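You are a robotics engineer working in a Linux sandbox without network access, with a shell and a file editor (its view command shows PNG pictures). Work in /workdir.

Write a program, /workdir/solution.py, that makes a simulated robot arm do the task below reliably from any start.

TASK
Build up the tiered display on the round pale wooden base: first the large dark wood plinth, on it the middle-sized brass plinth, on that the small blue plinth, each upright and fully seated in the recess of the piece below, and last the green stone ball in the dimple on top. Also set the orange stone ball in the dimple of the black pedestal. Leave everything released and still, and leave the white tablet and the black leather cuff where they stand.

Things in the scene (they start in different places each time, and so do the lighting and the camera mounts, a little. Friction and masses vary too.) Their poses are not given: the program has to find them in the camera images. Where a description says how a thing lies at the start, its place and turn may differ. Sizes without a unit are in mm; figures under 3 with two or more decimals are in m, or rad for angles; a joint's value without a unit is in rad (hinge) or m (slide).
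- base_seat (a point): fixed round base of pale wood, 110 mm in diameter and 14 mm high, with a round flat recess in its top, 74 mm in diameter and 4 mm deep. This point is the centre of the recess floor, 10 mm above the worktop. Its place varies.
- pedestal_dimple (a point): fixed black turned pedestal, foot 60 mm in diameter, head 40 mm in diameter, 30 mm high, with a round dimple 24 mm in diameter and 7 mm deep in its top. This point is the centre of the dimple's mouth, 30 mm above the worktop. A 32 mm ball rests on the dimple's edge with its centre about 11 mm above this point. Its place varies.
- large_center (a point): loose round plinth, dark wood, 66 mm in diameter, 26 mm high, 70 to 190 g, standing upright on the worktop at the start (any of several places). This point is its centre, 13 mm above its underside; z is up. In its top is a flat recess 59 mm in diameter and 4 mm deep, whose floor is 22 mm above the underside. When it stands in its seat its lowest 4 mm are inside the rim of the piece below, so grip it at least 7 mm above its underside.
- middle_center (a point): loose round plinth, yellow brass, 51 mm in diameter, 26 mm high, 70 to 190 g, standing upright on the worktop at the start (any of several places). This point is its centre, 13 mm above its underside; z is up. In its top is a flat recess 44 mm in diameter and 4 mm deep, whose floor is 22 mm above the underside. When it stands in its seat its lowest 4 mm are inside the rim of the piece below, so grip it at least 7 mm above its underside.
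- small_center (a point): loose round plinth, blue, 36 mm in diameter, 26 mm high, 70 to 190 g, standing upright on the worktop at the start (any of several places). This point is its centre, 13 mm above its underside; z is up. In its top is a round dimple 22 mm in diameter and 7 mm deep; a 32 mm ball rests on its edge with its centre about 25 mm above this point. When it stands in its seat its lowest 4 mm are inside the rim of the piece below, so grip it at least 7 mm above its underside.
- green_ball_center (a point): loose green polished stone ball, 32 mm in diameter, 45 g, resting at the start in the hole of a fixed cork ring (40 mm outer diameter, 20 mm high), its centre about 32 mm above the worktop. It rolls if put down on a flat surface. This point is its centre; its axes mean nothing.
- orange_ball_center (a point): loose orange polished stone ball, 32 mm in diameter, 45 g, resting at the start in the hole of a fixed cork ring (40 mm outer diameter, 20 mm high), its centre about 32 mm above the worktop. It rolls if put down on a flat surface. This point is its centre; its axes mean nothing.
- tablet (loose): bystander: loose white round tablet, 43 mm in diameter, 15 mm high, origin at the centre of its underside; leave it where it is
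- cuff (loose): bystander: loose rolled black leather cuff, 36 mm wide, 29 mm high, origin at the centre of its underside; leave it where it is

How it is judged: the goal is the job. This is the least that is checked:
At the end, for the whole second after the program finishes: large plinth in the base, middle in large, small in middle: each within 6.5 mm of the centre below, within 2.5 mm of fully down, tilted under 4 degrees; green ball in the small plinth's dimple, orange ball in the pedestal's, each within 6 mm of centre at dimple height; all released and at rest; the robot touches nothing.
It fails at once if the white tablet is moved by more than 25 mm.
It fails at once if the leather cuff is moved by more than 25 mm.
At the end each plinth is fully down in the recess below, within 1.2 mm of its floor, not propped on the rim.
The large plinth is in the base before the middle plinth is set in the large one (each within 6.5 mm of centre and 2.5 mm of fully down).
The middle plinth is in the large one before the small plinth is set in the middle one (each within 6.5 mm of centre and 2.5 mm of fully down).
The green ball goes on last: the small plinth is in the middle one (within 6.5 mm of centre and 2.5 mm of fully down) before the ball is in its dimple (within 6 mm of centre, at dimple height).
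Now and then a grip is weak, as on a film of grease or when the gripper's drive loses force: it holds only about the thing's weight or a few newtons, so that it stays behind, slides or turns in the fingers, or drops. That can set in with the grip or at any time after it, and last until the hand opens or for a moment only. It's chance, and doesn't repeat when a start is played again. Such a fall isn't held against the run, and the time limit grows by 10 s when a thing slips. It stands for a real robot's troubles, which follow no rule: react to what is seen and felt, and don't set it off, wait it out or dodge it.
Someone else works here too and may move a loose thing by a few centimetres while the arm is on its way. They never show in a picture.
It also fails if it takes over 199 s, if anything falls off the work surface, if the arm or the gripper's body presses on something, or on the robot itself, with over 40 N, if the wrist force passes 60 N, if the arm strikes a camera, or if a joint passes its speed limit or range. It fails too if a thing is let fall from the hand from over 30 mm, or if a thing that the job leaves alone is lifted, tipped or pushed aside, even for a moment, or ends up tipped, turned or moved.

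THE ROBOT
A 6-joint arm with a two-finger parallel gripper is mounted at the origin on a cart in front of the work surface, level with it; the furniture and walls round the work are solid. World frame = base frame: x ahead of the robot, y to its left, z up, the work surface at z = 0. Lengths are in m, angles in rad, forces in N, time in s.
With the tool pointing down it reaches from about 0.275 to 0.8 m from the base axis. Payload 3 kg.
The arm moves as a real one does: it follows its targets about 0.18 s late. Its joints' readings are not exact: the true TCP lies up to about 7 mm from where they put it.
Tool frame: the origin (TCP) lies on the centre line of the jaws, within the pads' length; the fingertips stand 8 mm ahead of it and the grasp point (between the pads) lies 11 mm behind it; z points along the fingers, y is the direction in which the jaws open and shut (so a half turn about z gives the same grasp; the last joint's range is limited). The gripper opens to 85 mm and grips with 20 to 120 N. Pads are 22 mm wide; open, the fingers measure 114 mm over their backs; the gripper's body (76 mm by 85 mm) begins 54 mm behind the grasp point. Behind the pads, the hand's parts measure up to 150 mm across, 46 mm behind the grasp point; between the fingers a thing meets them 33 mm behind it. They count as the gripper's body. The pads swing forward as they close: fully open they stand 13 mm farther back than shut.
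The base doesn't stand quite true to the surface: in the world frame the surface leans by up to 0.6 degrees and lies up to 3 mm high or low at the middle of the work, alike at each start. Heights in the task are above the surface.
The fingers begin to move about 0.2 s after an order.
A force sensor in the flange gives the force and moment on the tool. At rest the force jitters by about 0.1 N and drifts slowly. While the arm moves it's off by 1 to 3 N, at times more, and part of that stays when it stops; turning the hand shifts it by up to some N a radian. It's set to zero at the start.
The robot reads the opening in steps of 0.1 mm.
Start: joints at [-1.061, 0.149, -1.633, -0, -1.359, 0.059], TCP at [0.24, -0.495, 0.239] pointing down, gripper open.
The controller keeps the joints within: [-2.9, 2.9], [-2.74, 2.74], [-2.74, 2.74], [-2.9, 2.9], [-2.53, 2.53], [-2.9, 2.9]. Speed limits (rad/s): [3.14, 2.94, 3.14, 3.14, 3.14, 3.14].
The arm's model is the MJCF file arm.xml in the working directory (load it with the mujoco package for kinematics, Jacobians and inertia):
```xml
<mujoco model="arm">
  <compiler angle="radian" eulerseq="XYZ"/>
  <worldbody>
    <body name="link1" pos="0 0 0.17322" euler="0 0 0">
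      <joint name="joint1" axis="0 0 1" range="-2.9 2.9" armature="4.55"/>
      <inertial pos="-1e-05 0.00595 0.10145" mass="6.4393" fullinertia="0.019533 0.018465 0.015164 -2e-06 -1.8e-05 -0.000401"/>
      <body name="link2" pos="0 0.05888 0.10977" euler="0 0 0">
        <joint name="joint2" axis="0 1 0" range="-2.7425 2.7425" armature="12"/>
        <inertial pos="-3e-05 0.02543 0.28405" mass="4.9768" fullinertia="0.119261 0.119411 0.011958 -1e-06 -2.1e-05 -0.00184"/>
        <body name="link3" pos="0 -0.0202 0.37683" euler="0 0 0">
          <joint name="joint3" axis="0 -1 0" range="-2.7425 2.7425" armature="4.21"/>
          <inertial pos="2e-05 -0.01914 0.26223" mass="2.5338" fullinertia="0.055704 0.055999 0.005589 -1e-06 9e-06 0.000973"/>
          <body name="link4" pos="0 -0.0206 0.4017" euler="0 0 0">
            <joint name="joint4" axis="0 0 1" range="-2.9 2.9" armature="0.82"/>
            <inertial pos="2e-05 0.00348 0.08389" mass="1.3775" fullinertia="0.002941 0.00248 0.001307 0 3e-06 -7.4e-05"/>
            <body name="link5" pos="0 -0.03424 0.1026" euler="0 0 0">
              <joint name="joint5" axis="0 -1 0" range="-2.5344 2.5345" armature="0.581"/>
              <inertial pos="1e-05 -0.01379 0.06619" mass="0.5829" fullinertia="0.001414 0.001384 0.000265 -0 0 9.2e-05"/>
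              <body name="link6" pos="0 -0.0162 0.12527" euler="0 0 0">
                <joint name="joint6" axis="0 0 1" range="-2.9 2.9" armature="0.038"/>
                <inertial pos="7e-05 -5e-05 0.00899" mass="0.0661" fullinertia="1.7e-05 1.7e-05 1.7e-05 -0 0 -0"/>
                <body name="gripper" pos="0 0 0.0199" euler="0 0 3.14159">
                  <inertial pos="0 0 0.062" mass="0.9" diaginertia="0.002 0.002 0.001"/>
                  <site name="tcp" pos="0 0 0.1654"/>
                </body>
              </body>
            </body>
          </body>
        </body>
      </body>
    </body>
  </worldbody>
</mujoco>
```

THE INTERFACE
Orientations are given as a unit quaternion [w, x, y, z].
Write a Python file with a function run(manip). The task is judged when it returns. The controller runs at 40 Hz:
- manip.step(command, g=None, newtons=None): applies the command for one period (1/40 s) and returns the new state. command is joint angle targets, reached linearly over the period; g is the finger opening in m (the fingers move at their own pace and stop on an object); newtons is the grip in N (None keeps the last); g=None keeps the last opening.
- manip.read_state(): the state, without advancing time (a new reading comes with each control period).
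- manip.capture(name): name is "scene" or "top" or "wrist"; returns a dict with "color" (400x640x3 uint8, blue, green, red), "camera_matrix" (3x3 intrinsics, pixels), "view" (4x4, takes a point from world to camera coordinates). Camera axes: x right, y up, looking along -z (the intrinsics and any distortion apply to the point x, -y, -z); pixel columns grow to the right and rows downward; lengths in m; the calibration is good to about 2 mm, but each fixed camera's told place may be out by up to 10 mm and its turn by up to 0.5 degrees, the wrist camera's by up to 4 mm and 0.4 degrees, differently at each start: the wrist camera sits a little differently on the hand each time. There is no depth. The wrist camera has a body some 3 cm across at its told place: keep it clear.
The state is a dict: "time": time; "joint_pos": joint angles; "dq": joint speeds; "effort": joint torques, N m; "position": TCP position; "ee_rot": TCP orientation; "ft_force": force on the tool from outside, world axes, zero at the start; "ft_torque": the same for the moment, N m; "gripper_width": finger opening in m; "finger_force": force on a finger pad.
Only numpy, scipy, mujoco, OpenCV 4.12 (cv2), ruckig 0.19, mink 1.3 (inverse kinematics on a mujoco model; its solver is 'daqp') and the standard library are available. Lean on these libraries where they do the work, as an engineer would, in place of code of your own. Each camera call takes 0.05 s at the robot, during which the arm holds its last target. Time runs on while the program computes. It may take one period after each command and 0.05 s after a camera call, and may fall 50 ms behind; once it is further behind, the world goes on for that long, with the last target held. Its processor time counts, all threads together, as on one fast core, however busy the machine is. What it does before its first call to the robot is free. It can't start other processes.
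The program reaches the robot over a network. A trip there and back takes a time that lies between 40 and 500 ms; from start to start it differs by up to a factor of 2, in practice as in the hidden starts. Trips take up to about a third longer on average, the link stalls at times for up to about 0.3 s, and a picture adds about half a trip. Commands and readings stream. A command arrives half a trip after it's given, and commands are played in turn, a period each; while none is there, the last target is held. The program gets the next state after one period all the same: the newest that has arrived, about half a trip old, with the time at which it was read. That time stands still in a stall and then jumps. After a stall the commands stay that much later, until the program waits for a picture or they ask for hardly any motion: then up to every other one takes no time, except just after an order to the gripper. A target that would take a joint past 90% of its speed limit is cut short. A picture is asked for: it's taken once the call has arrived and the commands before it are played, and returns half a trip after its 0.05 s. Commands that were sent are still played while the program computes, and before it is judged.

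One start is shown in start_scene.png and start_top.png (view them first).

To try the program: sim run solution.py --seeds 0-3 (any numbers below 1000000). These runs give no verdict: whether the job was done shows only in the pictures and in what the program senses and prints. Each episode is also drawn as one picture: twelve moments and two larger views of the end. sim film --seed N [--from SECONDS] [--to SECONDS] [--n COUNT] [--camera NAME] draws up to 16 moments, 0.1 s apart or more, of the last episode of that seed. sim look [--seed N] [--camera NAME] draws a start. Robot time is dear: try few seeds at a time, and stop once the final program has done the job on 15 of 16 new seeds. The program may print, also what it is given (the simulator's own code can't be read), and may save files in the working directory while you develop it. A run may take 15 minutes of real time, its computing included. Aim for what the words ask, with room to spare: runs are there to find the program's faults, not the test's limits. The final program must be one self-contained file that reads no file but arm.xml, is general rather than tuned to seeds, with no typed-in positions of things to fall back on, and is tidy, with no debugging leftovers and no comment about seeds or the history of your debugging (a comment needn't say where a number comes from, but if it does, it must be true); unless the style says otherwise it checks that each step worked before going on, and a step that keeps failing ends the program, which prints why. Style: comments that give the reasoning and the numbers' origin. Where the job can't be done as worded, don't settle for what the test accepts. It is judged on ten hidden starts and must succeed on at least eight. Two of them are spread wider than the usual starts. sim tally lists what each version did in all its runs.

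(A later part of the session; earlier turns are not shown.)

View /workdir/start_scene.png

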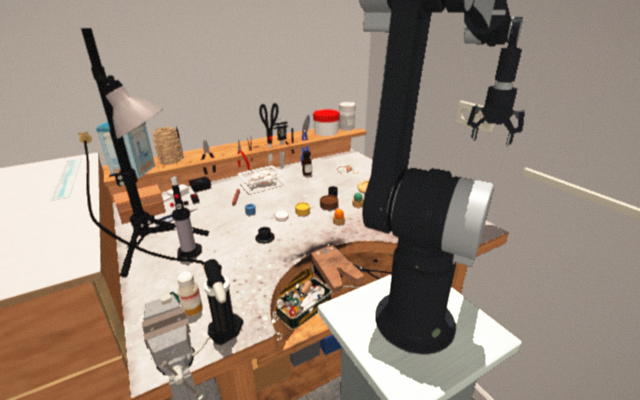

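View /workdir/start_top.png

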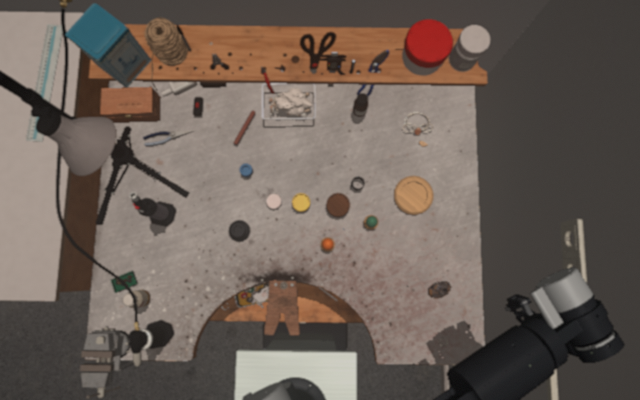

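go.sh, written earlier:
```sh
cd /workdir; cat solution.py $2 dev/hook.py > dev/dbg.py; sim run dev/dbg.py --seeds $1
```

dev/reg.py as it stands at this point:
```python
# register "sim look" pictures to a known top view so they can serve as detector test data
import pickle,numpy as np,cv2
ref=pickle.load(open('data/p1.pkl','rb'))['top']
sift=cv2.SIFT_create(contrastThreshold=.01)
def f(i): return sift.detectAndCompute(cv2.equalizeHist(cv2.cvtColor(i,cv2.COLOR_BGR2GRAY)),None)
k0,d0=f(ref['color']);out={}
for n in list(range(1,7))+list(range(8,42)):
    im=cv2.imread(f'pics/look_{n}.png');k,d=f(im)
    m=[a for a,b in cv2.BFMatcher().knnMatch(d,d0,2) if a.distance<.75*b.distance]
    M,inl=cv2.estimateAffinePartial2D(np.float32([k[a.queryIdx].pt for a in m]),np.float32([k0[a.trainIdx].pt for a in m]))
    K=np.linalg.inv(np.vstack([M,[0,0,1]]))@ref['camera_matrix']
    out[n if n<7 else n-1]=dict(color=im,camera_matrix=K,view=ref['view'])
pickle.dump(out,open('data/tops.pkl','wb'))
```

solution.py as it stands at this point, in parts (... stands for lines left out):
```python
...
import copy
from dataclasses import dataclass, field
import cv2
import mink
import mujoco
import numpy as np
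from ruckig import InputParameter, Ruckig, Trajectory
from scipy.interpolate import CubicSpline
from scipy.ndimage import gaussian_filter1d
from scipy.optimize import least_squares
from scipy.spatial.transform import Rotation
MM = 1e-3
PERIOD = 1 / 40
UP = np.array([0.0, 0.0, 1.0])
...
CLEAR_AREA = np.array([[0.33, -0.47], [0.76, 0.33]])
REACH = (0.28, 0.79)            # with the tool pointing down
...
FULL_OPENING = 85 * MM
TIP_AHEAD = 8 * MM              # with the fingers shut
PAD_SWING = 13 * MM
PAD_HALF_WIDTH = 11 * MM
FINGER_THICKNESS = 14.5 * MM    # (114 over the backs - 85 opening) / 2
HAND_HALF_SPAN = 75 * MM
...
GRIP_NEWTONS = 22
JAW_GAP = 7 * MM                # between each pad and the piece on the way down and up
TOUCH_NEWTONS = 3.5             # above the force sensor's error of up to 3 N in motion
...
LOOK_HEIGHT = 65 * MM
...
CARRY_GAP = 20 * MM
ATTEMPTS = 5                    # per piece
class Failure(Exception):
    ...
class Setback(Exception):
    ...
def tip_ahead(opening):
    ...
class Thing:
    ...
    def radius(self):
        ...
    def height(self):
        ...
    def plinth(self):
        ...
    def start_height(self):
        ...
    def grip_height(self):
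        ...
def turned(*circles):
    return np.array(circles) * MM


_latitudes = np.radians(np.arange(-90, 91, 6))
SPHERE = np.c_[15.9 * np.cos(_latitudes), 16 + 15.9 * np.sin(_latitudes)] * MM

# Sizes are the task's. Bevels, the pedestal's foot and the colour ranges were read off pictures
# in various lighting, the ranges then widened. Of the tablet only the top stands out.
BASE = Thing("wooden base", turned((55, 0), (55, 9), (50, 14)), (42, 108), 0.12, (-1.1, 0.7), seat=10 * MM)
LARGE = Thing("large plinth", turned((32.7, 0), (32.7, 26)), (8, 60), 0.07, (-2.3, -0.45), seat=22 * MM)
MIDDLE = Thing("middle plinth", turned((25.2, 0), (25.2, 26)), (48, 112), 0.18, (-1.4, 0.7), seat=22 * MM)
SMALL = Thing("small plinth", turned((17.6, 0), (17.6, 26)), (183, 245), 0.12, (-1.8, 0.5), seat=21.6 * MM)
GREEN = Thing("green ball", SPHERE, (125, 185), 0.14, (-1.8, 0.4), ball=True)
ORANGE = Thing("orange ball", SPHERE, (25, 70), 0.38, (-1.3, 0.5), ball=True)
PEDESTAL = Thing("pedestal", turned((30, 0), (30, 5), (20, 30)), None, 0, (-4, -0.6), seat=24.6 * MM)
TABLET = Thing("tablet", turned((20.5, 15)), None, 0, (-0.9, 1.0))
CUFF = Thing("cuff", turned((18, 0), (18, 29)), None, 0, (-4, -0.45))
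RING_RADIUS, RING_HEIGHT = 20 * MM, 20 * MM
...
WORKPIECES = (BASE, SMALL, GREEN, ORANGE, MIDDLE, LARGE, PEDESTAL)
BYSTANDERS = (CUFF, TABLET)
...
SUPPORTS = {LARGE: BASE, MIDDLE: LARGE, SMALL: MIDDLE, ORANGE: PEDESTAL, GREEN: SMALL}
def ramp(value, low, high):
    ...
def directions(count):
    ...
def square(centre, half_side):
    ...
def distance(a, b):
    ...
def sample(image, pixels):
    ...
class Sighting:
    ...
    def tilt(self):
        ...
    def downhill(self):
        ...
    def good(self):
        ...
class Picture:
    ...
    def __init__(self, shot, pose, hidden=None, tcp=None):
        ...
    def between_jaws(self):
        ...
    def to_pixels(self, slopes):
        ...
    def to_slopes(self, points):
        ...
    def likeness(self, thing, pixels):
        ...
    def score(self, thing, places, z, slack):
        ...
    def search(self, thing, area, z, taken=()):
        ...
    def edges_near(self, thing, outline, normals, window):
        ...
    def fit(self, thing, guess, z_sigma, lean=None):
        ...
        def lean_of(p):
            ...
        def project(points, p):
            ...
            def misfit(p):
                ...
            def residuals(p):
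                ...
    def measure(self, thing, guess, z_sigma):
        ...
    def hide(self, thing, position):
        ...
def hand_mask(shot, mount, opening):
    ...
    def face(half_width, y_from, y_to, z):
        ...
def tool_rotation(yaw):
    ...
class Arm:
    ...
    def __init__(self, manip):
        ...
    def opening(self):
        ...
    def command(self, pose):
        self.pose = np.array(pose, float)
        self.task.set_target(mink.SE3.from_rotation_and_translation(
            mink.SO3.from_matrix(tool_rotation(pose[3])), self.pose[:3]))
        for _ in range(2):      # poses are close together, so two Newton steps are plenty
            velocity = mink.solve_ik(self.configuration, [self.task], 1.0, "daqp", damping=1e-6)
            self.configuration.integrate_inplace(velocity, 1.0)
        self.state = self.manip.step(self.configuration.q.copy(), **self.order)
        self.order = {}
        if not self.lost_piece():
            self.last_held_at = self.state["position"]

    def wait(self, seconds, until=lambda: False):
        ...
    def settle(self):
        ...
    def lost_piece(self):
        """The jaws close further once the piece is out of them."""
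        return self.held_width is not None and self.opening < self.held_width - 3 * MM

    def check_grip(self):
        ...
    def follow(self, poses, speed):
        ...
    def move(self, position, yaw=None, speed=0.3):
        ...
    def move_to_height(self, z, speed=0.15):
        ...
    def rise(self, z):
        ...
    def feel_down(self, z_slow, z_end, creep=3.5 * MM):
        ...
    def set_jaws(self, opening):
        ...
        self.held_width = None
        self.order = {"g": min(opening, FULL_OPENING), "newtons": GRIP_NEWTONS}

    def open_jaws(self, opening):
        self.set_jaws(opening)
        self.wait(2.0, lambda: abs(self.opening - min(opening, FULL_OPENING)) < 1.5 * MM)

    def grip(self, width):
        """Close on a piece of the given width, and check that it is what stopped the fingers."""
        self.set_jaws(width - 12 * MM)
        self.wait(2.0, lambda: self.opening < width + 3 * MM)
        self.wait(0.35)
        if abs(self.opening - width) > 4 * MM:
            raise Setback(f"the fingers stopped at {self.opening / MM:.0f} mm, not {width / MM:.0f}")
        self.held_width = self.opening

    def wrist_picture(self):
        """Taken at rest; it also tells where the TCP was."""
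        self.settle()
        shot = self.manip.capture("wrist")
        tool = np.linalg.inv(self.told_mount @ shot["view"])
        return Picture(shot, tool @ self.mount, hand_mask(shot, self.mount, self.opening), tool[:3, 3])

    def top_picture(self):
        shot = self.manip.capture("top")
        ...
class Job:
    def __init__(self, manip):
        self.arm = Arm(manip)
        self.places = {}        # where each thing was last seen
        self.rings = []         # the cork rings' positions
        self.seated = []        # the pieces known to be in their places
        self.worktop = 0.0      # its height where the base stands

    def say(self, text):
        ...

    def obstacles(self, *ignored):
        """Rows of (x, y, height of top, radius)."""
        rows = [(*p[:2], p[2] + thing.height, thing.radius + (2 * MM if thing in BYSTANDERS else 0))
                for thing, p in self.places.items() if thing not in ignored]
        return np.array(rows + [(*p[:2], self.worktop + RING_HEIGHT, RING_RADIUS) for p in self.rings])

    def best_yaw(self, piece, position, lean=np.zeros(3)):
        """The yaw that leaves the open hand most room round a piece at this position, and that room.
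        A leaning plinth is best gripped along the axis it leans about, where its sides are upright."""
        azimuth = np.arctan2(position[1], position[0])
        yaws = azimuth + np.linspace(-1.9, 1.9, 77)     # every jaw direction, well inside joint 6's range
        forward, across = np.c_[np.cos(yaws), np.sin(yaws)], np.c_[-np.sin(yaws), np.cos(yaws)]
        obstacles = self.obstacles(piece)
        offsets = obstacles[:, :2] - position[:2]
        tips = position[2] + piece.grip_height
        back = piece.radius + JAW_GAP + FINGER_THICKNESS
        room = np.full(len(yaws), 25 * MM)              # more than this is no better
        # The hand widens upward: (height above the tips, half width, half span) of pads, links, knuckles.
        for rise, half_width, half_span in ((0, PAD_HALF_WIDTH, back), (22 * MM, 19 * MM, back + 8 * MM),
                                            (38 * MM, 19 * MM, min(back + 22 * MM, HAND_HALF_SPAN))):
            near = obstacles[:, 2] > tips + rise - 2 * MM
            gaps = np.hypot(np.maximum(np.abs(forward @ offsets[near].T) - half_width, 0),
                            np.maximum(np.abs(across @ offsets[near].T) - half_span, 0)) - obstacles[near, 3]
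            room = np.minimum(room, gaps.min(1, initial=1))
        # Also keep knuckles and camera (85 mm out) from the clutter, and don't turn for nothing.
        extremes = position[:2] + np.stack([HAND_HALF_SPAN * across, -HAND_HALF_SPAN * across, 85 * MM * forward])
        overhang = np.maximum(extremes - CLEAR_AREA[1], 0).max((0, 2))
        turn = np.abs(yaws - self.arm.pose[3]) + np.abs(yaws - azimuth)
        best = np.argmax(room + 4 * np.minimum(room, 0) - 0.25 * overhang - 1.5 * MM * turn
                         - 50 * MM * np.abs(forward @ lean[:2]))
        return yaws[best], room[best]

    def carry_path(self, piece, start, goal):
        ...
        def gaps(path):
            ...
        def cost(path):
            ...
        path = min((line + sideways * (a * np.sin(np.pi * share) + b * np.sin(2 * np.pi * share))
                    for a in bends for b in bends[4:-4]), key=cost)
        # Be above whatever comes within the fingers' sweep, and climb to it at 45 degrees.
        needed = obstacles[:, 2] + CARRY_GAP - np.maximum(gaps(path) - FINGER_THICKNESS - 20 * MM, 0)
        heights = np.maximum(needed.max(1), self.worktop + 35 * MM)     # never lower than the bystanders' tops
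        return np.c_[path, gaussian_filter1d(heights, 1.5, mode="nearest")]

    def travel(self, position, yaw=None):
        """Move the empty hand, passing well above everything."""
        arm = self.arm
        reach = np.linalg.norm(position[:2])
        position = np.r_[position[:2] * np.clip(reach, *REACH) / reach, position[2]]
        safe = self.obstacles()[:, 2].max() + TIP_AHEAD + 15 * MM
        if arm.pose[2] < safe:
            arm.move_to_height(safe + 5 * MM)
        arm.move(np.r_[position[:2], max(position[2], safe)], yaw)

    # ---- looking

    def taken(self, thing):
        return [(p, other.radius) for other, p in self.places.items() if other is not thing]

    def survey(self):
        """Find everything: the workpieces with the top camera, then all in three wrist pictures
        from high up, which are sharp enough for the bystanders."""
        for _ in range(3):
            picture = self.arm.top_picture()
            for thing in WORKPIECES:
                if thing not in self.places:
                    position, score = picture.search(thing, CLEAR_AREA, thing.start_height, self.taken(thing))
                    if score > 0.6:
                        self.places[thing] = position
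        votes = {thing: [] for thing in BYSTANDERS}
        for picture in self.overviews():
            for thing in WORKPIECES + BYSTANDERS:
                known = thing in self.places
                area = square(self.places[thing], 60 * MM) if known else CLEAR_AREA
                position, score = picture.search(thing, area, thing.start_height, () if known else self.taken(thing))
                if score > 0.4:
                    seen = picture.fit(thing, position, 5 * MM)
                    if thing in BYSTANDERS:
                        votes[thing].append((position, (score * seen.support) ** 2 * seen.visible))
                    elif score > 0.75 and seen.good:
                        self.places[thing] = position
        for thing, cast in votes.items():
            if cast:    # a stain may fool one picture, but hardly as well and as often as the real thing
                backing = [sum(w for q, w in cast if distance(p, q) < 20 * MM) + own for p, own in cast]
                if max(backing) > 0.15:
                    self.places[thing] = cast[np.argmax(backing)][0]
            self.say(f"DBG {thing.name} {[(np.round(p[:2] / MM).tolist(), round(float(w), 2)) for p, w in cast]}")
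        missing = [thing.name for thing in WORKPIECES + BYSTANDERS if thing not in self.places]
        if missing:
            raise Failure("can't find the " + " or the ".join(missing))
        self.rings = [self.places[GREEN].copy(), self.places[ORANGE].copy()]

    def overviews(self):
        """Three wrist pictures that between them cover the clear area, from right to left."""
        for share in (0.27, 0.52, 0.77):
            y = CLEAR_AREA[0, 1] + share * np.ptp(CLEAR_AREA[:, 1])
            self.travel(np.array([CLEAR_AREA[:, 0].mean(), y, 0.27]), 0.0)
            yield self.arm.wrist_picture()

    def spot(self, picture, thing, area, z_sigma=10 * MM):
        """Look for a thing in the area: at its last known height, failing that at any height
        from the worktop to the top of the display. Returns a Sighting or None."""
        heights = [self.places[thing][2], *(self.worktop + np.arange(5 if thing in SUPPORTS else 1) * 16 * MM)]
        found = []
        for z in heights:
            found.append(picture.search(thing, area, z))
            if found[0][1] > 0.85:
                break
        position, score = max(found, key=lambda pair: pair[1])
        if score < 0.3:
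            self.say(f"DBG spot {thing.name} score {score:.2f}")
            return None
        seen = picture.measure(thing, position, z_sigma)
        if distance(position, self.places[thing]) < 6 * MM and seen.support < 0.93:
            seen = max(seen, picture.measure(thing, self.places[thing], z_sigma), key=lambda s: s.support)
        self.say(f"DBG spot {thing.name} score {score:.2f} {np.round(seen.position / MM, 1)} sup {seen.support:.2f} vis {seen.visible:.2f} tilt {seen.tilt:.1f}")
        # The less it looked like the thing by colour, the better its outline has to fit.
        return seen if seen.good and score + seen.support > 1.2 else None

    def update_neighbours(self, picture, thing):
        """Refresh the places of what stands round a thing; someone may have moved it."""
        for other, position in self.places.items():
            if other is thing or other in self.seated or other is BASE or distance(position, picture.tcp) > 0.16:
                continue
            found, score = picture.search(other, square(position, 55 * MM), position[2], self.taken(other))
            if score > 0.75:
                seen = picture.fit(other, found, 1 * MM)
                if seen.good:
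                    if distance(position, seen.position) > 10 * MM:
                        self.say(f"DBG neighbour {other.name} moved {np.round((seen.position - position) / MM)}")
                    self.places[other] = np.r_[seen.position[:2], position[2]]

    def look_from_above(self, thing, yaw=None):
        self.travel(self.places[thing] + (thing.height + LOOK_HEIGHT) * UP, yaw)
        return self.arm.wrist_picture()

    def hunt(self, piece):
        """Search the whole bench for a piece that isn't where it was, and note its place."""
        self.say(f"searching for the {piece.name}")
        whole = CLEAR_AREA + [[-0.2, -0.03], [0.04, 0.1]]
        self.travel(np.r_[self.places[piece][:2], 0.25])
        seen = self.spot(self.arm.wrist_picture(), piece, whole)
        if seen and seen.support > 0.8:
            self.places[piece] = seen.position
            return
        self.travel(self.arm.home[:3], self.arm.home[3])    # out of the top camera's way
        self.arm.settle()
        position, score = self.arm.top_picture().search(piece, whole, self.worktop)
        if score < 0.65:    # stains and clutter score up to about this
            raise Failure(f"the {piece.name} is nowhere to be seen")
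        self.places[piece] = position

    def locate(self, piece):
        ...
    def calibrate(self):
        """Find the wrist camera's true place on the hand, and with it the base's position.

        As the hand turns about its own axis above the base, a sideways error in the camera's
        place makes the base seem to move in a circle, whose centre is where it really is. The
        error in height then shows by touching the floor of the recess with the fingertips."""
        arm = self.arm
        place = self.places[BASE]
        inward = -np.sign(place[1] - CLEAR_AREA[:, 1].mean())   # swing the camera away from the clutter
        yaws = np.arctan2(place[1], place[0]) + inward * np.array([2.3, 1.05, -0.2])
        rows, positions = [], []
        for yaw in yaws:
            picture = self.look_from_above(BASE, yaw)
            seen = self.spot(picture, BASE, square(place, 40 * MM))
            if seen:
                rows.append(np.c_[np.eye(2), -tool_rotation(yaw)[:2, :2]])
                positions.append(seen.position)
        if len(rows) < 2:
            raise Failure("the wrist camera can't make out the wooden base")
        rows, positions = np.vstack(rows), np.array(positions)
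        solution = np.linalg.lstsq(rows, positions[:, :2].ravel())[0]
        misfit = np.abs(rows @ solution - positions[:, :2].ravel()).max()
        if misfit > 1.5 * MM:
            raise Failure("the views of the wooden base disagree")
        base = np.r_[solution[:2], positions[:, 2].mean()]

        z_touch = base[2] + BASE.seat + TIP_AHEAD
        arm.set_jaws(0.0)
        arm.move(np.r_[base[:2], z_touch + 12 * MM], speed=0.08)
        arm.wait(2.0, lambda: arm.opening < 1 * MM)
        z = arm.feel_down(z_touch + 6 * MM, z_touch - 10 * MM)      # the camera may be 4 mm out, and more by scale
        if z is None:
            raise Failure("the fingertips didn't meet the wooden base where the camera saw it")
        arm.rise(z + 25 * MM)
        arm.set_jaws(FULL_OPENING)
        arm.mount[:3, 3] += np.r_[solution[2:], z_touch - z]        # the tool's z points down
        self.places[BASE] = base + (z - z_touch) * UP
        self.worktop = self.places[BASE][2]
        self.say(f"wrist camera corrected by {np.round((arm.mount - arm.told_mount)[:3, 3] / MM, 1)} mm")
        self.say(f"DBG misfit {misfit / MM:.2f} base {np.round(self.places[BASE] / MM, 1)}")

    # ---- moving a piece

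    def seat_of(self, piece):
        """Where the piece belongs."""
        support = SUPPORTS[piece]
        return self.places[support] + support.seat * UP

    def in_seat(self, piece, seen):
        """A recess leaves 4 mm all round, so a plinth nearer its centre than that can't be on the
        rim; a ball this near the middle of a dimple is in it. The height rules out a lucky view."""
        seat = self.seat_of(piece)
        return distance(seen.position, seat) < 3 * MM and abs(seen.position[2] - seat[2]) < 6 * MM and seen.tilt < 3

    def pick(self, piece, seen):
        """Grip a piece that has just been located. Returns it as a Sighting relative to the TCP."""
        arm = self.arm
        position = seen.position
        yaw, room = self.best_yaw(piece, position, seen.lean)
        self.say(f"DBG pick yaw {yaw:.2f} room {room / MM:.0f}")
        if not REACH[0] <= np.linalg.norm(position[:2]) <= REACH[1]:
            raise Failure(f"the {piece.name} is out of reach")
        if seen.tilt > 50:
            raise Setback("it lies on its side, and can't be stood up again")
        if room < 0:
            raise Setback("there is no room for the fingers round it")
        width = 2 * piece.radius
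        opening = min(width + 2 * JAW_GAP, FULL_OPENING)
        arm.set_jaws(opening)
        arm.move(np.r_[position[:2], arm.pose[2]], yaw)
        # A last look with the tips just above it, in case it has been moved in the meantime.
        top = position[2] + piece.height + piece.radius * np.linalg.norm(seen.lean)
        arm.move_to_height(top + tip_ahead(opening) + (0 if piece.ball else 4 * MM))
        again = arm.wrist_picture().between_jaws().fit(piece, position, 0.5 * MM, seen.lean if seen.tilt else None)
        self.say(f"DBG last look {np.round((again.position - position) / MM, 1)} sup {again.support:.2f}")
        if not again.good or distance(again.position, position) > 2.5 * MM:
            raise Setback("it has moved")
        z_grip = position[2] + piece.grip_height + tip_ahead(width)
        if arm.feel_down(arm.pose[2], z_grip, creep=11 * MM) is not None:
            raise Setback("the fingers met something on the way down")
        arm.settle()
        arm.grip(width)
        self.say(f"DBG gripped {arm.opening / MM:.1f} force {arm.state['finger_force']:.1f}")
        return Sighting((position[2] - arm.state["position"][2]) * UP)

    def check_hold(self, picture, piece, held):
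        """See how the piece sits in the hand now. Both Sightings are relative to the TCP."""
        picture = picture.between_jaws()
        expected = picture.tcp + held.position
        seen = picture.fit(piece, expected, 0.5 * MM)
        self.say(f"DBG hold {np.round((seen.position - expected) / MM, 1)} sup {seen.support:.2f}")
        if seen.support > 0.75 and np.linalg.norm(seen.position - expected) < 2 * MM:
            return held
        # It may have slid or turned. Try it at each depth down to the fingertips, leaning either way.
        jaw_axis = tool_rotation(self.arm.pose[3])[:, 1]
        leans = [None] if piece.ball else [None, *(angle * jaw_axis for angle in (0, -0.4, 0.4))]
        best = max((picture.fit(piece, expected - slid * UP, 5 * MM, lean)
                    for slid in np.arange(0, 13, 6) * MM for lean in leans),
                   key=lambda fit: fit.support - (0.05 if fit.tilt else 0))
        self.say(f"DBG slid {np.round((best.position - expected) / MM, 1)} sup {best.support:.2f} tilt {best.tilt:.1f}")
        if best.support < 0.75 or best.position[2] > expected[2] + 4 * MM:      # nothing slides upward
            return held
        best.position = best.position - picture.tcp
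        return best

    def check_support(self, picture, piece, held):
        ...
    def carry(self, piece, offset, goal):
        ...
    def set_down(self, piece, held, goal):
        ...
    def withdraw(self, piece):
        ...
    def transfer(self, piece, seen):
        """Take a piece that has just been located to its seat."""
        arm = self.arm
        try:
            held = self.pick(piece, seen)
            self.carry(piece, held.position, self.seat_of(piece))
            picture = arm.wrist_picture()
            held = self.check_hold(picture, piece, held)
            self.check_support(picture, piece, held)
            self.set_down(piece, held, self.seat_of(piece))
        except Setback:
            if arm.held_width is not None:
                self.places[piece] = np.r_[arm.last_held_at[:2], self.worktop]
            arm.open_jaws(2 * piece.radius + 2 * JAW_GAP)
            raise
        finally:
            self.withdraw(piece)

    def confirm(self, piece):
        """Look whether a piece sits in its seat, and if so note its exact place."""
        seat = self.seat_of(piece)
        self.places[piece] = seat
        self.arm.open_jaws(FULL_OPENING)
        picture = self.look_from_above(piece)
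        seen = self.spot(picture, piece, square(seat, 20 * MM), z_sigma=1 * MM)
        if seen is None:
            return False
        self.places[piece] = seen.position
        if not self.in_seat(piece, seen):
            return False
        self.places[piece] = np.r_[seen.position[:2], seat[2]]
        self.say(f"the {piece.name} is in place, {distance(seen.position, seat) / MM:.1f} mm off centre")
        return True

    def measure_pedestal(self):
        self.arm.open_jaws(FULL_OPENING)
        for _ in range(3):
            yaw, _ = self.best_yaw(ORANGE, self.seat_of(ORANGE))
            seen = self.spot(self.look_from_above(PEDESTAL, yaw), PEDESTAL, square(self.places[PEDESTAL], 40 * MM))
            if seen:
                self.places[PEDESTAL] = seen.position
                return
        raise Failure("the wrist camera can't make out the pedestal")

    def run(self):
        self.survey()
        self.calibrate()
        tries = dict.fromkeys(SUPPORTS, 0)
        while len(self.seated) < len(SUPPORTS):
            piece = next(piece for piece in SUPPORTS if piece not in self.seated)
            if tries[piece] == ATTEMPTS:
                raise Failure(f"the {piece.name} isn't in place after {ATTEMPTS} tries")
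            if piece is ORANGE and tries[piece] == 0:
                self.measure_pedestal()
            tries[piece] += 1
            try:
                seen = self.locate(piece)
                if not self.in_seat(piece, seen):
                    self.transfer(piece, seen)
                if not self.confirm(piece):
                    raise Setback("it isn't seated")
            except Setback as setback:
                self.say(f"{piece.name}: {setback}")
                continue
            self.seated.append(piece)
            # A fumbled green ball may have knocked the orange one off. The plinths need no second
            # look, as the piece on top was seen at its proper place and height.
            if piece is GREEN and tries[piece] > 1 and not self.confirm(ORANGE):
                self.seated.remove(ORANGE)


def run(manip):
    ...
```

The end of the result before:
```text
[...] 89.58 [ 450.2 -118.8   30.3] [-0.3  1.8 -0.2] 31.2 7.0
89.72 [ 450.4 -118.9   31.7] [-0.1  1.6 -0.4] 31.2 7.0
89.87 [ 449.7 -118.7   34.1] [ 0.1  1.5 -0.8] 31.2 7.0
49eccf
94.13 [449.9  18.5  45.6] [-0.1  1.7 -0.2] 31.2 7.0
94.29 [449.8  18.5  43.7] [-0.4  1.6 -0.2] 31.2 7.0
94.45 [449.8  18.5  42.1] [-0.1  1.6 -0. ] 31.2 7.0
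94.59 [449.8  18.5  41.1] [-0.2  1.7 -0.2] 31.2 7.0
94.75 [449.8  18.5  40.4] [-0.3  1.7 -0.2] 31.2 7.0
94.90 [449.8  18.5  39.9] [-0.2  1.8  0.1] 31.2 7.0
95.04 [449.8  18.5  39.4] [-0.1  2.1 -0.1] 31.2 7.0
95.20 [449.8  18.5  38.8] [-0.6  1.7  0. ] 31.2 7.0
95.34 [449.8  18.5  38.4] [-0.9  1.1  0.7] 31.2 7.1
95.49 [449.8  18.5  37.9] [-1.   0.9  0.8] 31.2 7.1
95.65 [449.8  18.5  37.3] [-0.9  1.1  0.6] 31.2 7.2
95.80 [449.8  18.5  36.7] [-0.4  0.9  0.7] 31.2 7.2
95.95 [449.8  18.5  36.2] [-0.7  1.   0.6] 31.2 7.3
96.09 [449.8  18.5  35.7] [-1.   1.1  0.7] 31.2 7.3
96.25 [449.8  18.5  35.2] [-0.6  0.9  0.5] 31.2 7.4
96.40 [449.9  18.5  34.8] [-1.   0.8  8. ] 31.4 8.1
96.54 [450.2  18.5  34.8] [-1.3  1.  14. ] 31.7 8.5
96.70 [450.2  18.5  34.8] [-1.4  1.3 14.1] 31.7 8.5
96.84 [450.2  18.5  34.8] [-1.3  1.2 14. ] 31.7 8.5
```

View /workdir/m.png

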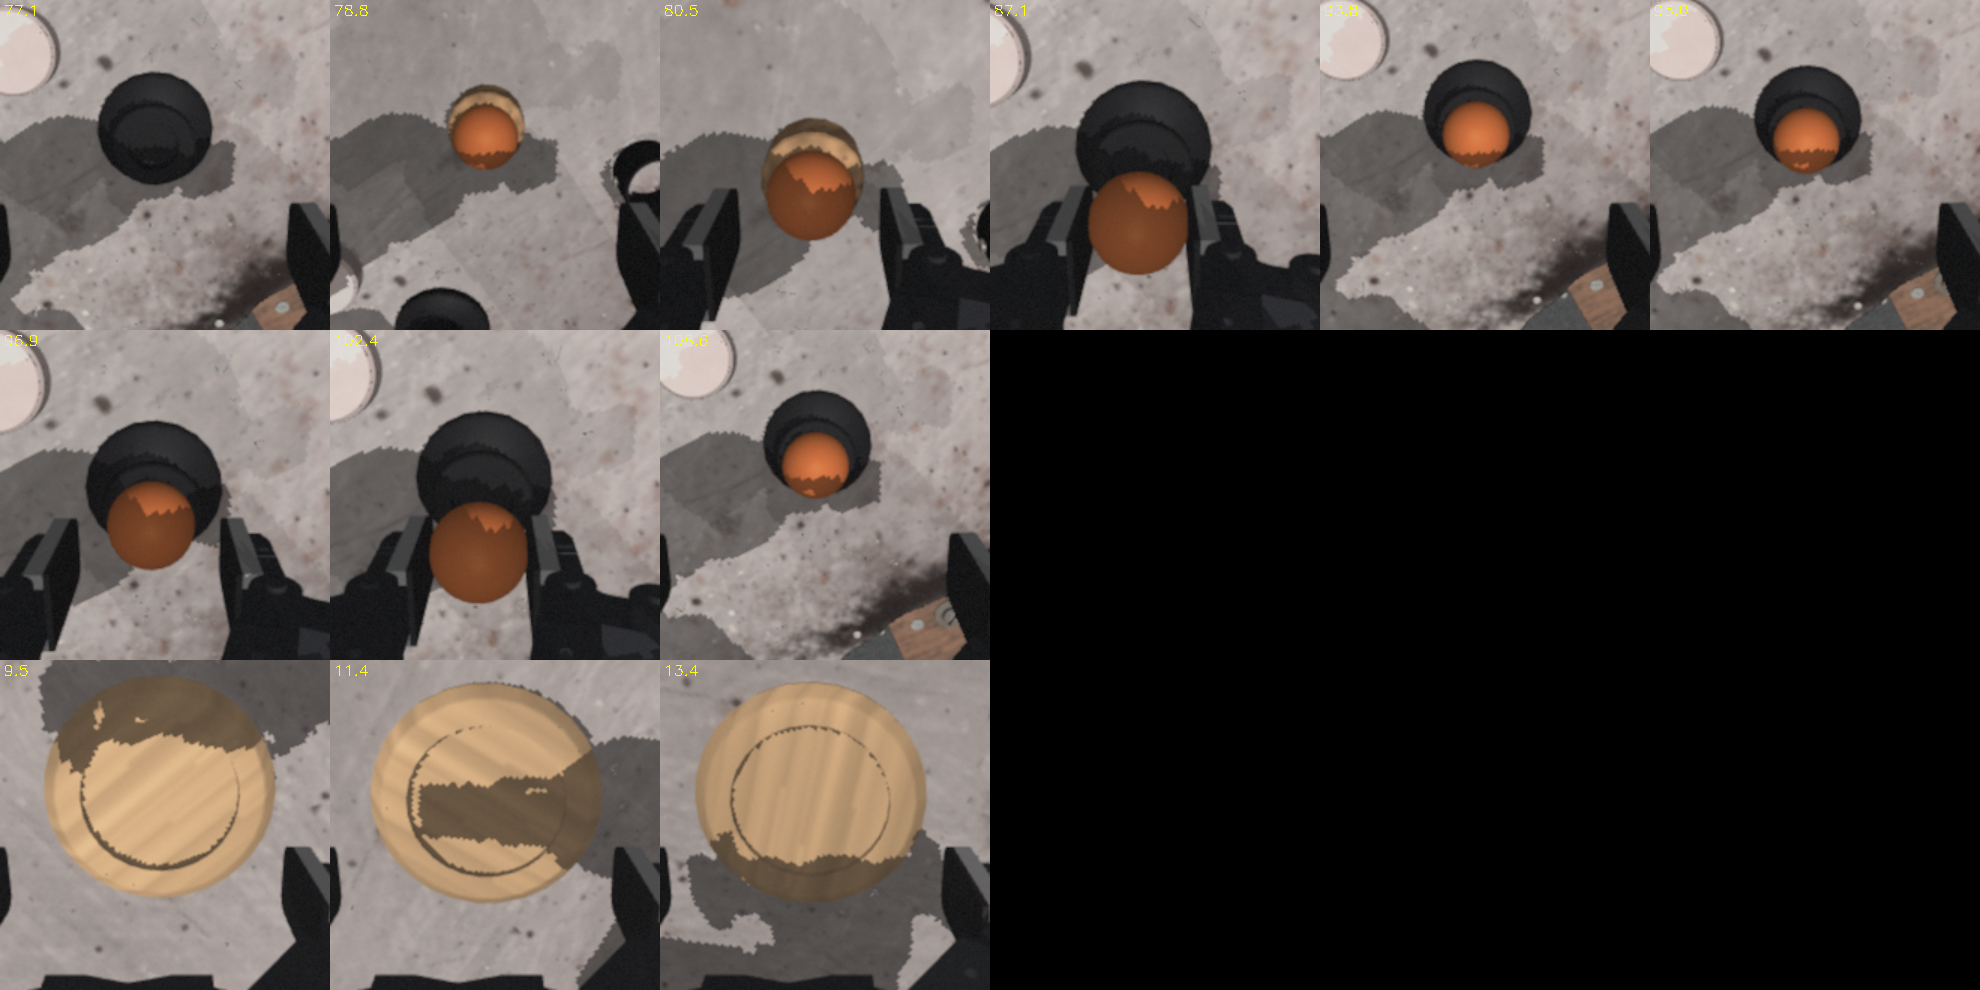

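```bash
cd /workdir; python - <<'E'
exec(open('dev/ed.py').read())
rep('''            if other is thing or other in self.seated or other is BASE or distance(position, picture.tcp) > 0.16:
                continue''','''            if other is thing or other in self.exact or distance(position, picture.tcp) > 0.16:
                continue''')
rep('''        """Refresh the places of what stands round a thing; someone may have moved it."""''','''        """Refresh the places of what stands round a thing; someone may have moved it. Seen at a
        slant they are only good to a few mm, so places that are known exactly are left alone."""''')
rep('''        self.worktop = 0.0 ''','''        self.exact = set()      # the fixed things and seated pieces, once measured from straight above
        self.worktop = 0.0 ''')
rep('''        self.worktop = self.places[BASE][2]
''','''        self.exact.add(BASE)
        self.worktop = self.places[BASE][2]
''')
rep('''                self.places[PEDESTAL] = seen.position
''','''                self.places[PEDESTAL] = seen.position
                self.exact.add(PEDESTAL)
''')
rep("if piece is ORANGE and tries[piece] == 0:","if piece is ORANGE and PEDESTAL not in self.exact:")
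rep('''            self.seated.append(piece)
''','''            self.seated.add(piece)
            self.exact.add(piece)
''')
rep("self.seated = []        #","self.seated = set()     #")
# grip
between("    def grip(self","    def wrist_picture",'''    def grip(self, width):
        """Close on a piece of the given width, and check that it is what stopped the fingers.
        Returns whether the grip feels firm."""
        self.set_jaws(width - 12 * MM)
        self.wait(2.0, lambda: self.opening < width + 3 * MM)
        arrived = self.state["time"]
        self.wait(1.0, lambda: self.state["time"] > arrived + 0.3)     # for the pads to bed in
        if abs(self.opening - width) > 4 * MM:      # on a ball the pads give by 2 mm
            raise Setback(f"the fingers stopped at {self.opening / MM:.0f} mm, not {width / MM:.0f}")
        self.held_width = width
        return self.state["finger_force"] > 0.7 * GRIP_NEWTONS      # sound grips read within 15% of the order

''')
rep("self.opening < self.held_width - 3 * MM","self.opening < self.held_width - 5 * MM")
rep('''        arm.grip(width)
''','''        for _ in range(2):
            if arm.grip(width):
                break
            self.say(f"{piece.name}: the grip feels weak, gripping again")
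            arm.open_jaws(opening)
        else:
            raise Setback("the grip stays weak")
''')
# narrow gap
rep("def best_yaw(self, piece, position, lean=np.zeros(3)):","def best_yaw(self, piece, position, lean=(0.0, 0.0), gap=JAW_GAP):")
rep("back = piece.radius + JAW_GAP + FINGER_THICKNESS","back = piece.radius + gap + FINGER_THICKNESS")
rep("turn = np.abs(yaws - self.arm.pose[3]) + np.abs(yaws - azimuth)","turn = np.abs(yaws - self.arm.pose[3]) + 0.7 * np.abs(yaws - azimuth)")
rep('''        yaw, room = self.best_yaw(piece, position, seen.lean)
''','''        for gap in (JAW_GAP, JAW_GAP / 2):      # open less in a tight spot
            yaw, room = self.best_yaw(piece, position, seen.lean, gap)
            if room > 2 * MM:
                break
''')
rep("opening = min(width + 2 * JAW_GAP, FULL_OPENING)","opening = width + 2 * gap")
rep('''            if arm.held_width is not None:
                self.places[piece] = np.r_[arm.last_held_at[:2], self.worktop]
            arm.open_jaws(2 * piece.radius + 2 * JAW_GAP)
''','''            if arm.held_width is not None:      # it fell, perhaps onto something
                obstacles = self.obstacles(piece)
                below = obstacles[distance(obstacles, arm.last_held_at) < obstacles[:, 3] + piece.radius]
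                self.places[piece] = np.r_[arm.last_held_at[:2], below[:, 2].max(initial=self.worktop)]
            if arm.opening < 2 * piece.radius + JAW_GAP / 2:
                arm.open_jaws(2 * piece.radius + 2 * JAW_GAP)
''')
rep('''        heights = [self.places[thing][2], *(self.worktop + np.arange(5 if thing in SUPPORTS else 1) * 16 * MM)]
''','''        heights = list(self.places[thing][2] + np.array([0, -8, 8]) * MM)
        if thing in SUPPORTS:
            heights += list(self.worktop + np.arange(6) * 14 * MM)
''')
rep('''at its last known height, failing that at any height
        from the worktop to the top of the display. Returns''','''at about its last known height, or if it is loose at
        any height from the worktop to the top of the display. Returns''')
rep("            if found[0][1] > 0.85:","            if found[-1][1] > 0.9:")
rep("arm.feel_down(z_touch + 6 * MM, z_touch - 10 * MM)      # the camera may be 4 mm out, and more by scale","arm.feel_down(z_touch + 6.5 * MM, z_touch - 10 * MM)    # 4 mm for the camera's place, 2.5 for the fit")
rep("arm.rise(z + 25 * MM)","arm.rise(z + 35 * MM)")
rep('''        if best.support < 0.75 or best.position[2] > expected[2] + 4 * MM:      # nothing slides upward
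            return held
''','''        if best.support < 0.75:
            return held
        if best.position[2] > expected[2]:      # nothing slides upward, so trust the bearing but not the size
            ray = best.position - picture.eye
            best.position = best.position + ray * (expected[2] - best.position[2]) / ray[2]
''')
between("    def in_seat(","    def pick(",'''    def in_seat(self, piece, seen):
        """A recess leaves 4 mm all round, so a plinth within 3 mm of its centre can't be on the
        rim. A ball can't rest within 5 mm of a dimple's middle without being in it."""
        seat = self.seat_of(piece)
        return (distance(seen.position, seat) < (5 if piece.ball else 3) * MM
                and abs(seen.position[2] - seat[2]) < 6 * MM and seen.tilt < 3)

''')
rep('''        picture = self.look_from_above(piece)
        seen = self.spot(picture, piece, square(seat''','''        picture = self.look_from_above(piece, self.best_yaw(piece, seat)[0])
        seen = self.spot(picture, piece, square(seat''')
rep("def look_from_above(self, thing, yaw=None):","def look_from_above(self, thing, yaw):")
rep("def travel(self, position, yaw=None):","def travel(self, position, yaw):")
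rep("self.travel(np.r_[self.places[piece][:2], 0.25])","self.travel(np.r_[self.places[piece][:2], 0.25], 0.0)")
rep("        whole = CLEAR_AREA + [[-0.2, -0.03], [0.04, 0.1]]\n","")
rep("self.arm.wrist_picture(), piece, whole)","self.arm.wrist_picture(), piece, WHOLE_AREA)")
rep(".search(piece, whole, self.worktop)",".search(piece, WHOLE_AREA, self.worktop)")
rep("REACH = (","WHOLE_AREA = np.array([[0.13, -0.50], [0.80, 0.43]])    # as much of the bench as can be reached into\nREACH = (")
between("    def survey(self","    def spot(",'''    def survey(self):
        """Find everything: the workpieces with the top camera, then all in wrist pictures from
        high up, which are sharp enough for the bystanders."""
        for area in (CLEAR_AREA, WHOLE_AREA):
            picture = self.arm.top_picture()
            for thing in WORKPIECES:
                if thing not in self.places:
                    position, score = picture.search(thing, area, thing.start_height, self.taken(thing))
                    if score > 0.75:    # real pieces score over 0.85, stains and clutter mostly under 0.6
                        self.places[thing] = position
        votes = {thing: [] for thing in BYSTANDERS}
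        # Three pictures cover the clear area. Only if something is missing, take them again with
        # the hand turned, which shows other corners and moves the shadows.
        for yaw, shares in ((0.0, (0.27, 0.52, 0.77)), (-1.5, (0.85, 0.55, 0.25))):
            for share in shares:
                y = CLEAR_AREA[0, 1] + share * np.ptp(CLEAR_AREA[:, 1])
                self.travel(np.array([CLEAR_AREA[:, 0].mean() + 10 * MM, y, 0.28]), yaw)
                self.read_overview(self.arm.wrist_picture(), votes)
            for thing, cast in votes.items():
                # A stain may fool one picture, but hardly as well or as often as the real thing,
                # which gets 0.5 to 1 from each.
                backing = [sum(w for q, w in cast if distance(p, q) < 20 * MM) for p, _ in cast]
                if max(backing, default=0) > 0.35:
                    self.places[thing] = max(zip(backing, cast), key=lambda vote: vote[0] + vote[1][1])[1][0]
                self.say(f"DBG {thing.name} {[(np.round(p[:2] / MM).tolist(), round(float(w), 2)) for p, w in cast]}")
            missing = [thing.name for thing in WORKPIECES + BYSTANDERS if thing not in self.places]
            if not missing:
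                self.rings = [self.places[GREEN].copy(), self.places[ORANGE].copy()]
                return
        raise Failure("can't find the " + " or the ".join(missing))

    def read_overview(self, picture, votes):
        """Improve the workpieces' places, and add a (position, weight) vote for each bystander."""
        for thing in WORKPIECES + BYSTANDERS:
            if thing in self.places:
                position, score = picture.search(thing, square(self.places[thing], 60 * MM), thing.start_height)
            else:
                position, score = picture.search(thing, CLEAR_AREA, thing.start_height, self.taken(thing))
            if score > 0.4:
                seen = picture.fit(thing, position, 5 * MM)
                if thing in BYSTANDERS:
                    votes[thing].append((position, (score * seen.support) ** 2 * seen.visible))
                elif score > 0.75 and seen.good:
                    self.places[thing] = position

''')
rep('''# Sizes are the task's. Bevels, the pedestal's foot and the colour ranges were read off pictures
# in various lighting, the ranges then widened. Of the tablet only the top stands out.''','''# Sizes are the task's, except that the faceted plinths and the balls look 0.1 to 0.4 mm smaller in
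# radius: these radii make the heights found by eye agree with those found by touch. Bevels, the
# pedestal's foot and the colour ranges were read off pictures in various lighting, the ranges then
# widened. Of the tablet only the top stands out. A ball's seat follows from the dimple's diameter.''')
save()
E
cat > dev/sv.py <<'E'

def _only(self): self.survey(); self.say(str({t.name: np.round(p[:2]/MM).tolist() for t,p in self.places.items()}))
Job.run = _only
E
sh dev/go.sh 8,15,22,24,36 dev/sv.py | grep -v -e drawn -e printed -e peaks; sh dev/go.sh 101,102 > o.txt;  cat > dev/f.sh <<'E'
grep -v -e "DBG force" -e "DBG spot.*score \(1.00\|0.9\).*sup \(1.00\|0.9\).*tilt 0.0" -e "pick yaw.*room 25" -e "is in place, 0" -e "last look.*sup \(1.00\|0.9\)" -e "support.*sup \(1.00\|0.9\)" -e "gripped.*force \(2\|19\)" -e "hold.*sup \(1.00\|0.9\|0.8\)" -e "touch -\?0\." -e drawn -e printed -e misfit o.txt
E
sh dev/f.sh
```

```bash
cd /workdir; for s in $(seq 200 279); do sim look --seed $s --camera top; done | tail -1; sed -i 's/list(range(1,7))+list(range(8,42))/range(42,122)/; s/tops.pkl/tops2.pkl/' dev/reg.py; python dev/reg.py; cat > dev/t4.py <<'E'
import sys;sys.path.insert(0,'.')
from solution import *
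import pickle
np.set_printoptions(precision=3,suppress=True)
R={t:[] for t in WORKPIECES+BYSTANDERS};G=[]
for n,c in {**pickle.load(open('data/tops.pkl','rb')),**pickle.load(open('data/tops2.pkl','rb'))}.items():
    P=Picture(c,np.linalg.inv(c['view']));av=[]
    for th in WORKPIECES+BYSTANDERS:
        p,s=P.search(th,CLEAR_AREA,th.start_height,av)
        if s<.85 and th in WORKPIECES: print(n,th.name,p,s)
        if s>.8: R[th].append(np.r_[p[:2],s,np.linalg.norm(p[:2]),min([distance(p,q)-r-th.radius for q,r in av]+[1])]);av.append((p,th.radius))
for t,v in R.items(): print(t.name,len(v),np.min(v,0),np.max(v,0))
E
python dev/t4.py
```

```text
seed 8: ran (8.85 s, 0.47 s of it while the program computed)
       7.1 s  DBG cuff [([543.0, -150.0], 0.86), ([544.0, -151.0], 0.86), ([544.0, -151.0], 0.95)]
       7.1 s  DBG tablet [([559.0, 77.0], 0.74), ([560.0, 80.0], 0.89), ([562.0, 80.0], 0.91)]
       7.1 s  {'wooden base': [455.0, 108.0], 'small plinth': [369.0, -231.0], 'green ball': [666.0, -73.0], 'orange ball': [641.0, -199.0], 'middle plinth': [571.0, -27.0], 'large plinth': [570.0, 172.0], 'pedestal': [544.0, -383.0], 'cuff': [544.0, -151.0], 'tablet': [562.0, 80.0]}
       7.1 s  done
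    REC fc1250
seed 15: ran (8.64 s, 0.48 s of it while the program computed)
       6.8 s  DBG cuff [([569.0, -109.0], 0.91), ([570.0, -110.0], 0.89), ([572.0, -111.0], 0.77)]
       6.8 s  DBG tablet [([544.0, 75.0], 0.84), ([371.0, 81.0], 0.04), ([547.0, 76.0], 0.97)]
       6.8 s  {'wooden base': [417.0, 203.0], 'small plinth': [624.0, 67.0], 'green ball': [581.0, -215.0], 'orange ball': [612.0, 180.0], 'middle plinth': [441.0, 25.0], 'large plinth': [491.0, -259.0], 'pedestal': [436.0, -399.0], 'cuff': [569.0, -109.0], 'tablet': [547.0, 76.0]}
       6.8 s  done
    REC 890e3f
seed 22: ran (8.69 s, 0.5 s of it while the program computed)
       7.0 s  DBG cuff [([522.0, -88.0], 0.6), ([524.0, -86.0], 0.72), ([526.0, -85.0], 0.63)]
       7.0 s  DBG tablet [([507.0, 28.0], 0.74), ([509.0, 30.0], 1.0), ([511.0, 33.0], 0.9)]
       7.0 s  {'wooden base': [501.0, -393.0], 'small plinth': [593.0, 156.0], 'green ball': [569.0, -255.0], 'orange ball': [467.0, -50.0], 'middle plinth': [622.0, -178.0], 'large plinth': [615.0, 43.0], 'pedestal': [490.0, 203.0], 'cuff': [524.0, -86.0], 'tablet': [509.0, 30.0]}
       7.0 s  done
    REC 7114d4
seed 24: ran (8.02 s, 0.46 s of it while the program computed)
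       6.4 s  DBG cuff [([582.0, -115.0], 0.86), ([583.0, -113.0], 0.87), ([585.0, -113.0], 0.8)]
       6.4 s  DBG tablet [([487.0, 7.0], 0.84), ([488.0, 10.0], 1.0), ([490.0, 13.0], 0.98)]
       6.4 s  {'wooden base': [555.0, -429.0], 'small plinth': [656.0, 174.0], 'green ball': [698.0, -56.0], 'orange ball': [572.0, 73.0], 'middle plinth': [561.0, -10.0], 'large plinth': [498.0, -108.0], 'pedestal': [489.0, 106.0], 'cuff': [583.0, -113.0], 'tablet': [488.0, 10.0]}
       6.4 s  done
    REC b5cd43
seed 36: ran (8.39 s, 0.48 s of it while the program computed)
       6.7 s  DBG cuff [([660.0, -14.0], 0.81), ([661.0, -13.0], 0.88), ([663.0, -12.0], 0.72)]
       6.7 s  DBG tablet [([527.0, 43.0], 0.8), ([378.0, 76.0], 0.19), ([530.0, 48.0], 1.0)]
       6.7 s  {'wooden base': [494.0, 166.0], 'small plinth': [590.0, 220.0], 'green ball': [688.0, 59.0], 'orange ball': [698.0, -95.0], 'middle plinth': [431.0, -138.0], 'large plinth': [566.0, -125.0], 'pedestal': [515.0, -434.0], 'cuff': [661.0, -13.0], 'tablet': [530.0, 48.0]}
       6.7 s  done
    REC 7dc6b8
5 run
seed 101: ran (128.76 s, 0.33 s of it while the program computed)
  peaks (forces smoothed over 0.04 s; joint_speed as a share of its limit): {'wrist_N': 21.99, 'joint_speed': 0.56}
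       6.9 s  DBG cuff [([478.0, -102.0], 0.82), ([480.0, -103.0], 0.55), ([483.0, -102.0], 0.77)]
       6.9 s  DBG tablet [([524.0, 88.0], 0.81), ([528.0, 88.0], 0.85), ([529.0, 91.0], 1.0)]
      19.9 s  wrist camera corrected by [ 2.9  0.1 -0. ] mm
      23.1 s  DBG pick yaw -1.14 room 24
      27.8 s  DBG gripped 66.5 force 18.8
      48.2 s  DBG support [-0.1  0.4  0. ] sup 0.84 vis 0.48
      80.2 s  DBG last look [-0.3  0.3  0.4] sup 0.87
      86.8 s  DBG hold [-0.   0.6  0.6] sup 0.78
     100.8 s  green ball: the grip feels weak, gripping again
     102.1 s  green ball: the grip feels weak, gripping again
     104.4 s  green ball: the grip stays weak
     124.1 s  the green ball is in place, 1.0 mm off centre
     127.1 s  done
    REC 31ca98
seed 102: ran (119.28 s, 0.38 s of it while the program computed)
  peaks (forces smoothed over 0.04 s; joint_speed as a share of its limit): {'wrist_N': 18.54, 'joint_speed': 0.56}; upsets: ['large was moved 26 mm at 7.9 s']
       6.6 s  DBG cuff [([508.0, -130.0], 0.63), ([510.0, -127.0], 0.83), ([511.0, -126.0], 0.71)]
       6.6 s  DBG tablet [([646.0, -20.0], 0.75), ([648.0, -17.0], 1.0), ([650.0, -14.0], 1.0)]
      17.6 s  wrist camera corrected by [-0.6  0.9 -4.8] mm
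      20.6 s  DBG large plinth moved [-30.   8.  -3.]
      29.1 s  DBG hold [-0.5  0.1  0.5] sup 0.78
      80.1 s  DBG last look [-0.7  0.1  0.5] sup 0.88
      89.7 s  DBG hold [-0.5  0.6  0.3] sup 0.52
      89.7 s  DBG slid [0.9 1.2 4.1] sup 0.98 tilt 0.0
     110.0 s  DBG hold [-0.5  0.1  0.5] sup 0.76
     113.8 s  DBG touch -1.3
     117.6 s  done
    REC 76d2ea
2 run
```

```text
picture: /workdir/pics/look_121.png
81 green ball [ 0.451 -0.224  0.016] 0.8195642232894897
wooden base 120 [ 0.361 -0.419  0.936  0.421  1.   ] [0.639 0.299 1.    0.706 1.   ]
small plinth 120 [ 0.327 -0.317  1.     0.42   0.032] [0.706 0.274 1.    0.71  0.562]
green ball 120 [ 0.351 -0.306  0.82   0.414  0.036] [0.702 0.266 1.    0.704 0.444]
orange ball 120 [ 0.34  -0.309  1.     0.417  0.035] [0.707 0.26  1.    0.712 0.343]
middle plinth 120 [ 0.364 -0.323  1.     0.417  0.029] [0.705 0.269 1.    0.71  0.334]
large plinth 120 [ 0.374 -0.29   0.968  0.419  0.031] [0.703 0.282 1.    0.705 0.263]
pedestal 120 [ 0.357 -0.441  0.961  0.429  0.029] [0.638 0.297 1.    0.702 0.309]
cuff 97 [ 0.393 -0.241  0.801  0.417  0.029] [0.679 0.027 1.    0.698 0.104]
tablet 120 [ 0.395 -0.069  0.876  0.398 -0.001] [0.691 0.201 1.    0.698 0.117]
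```

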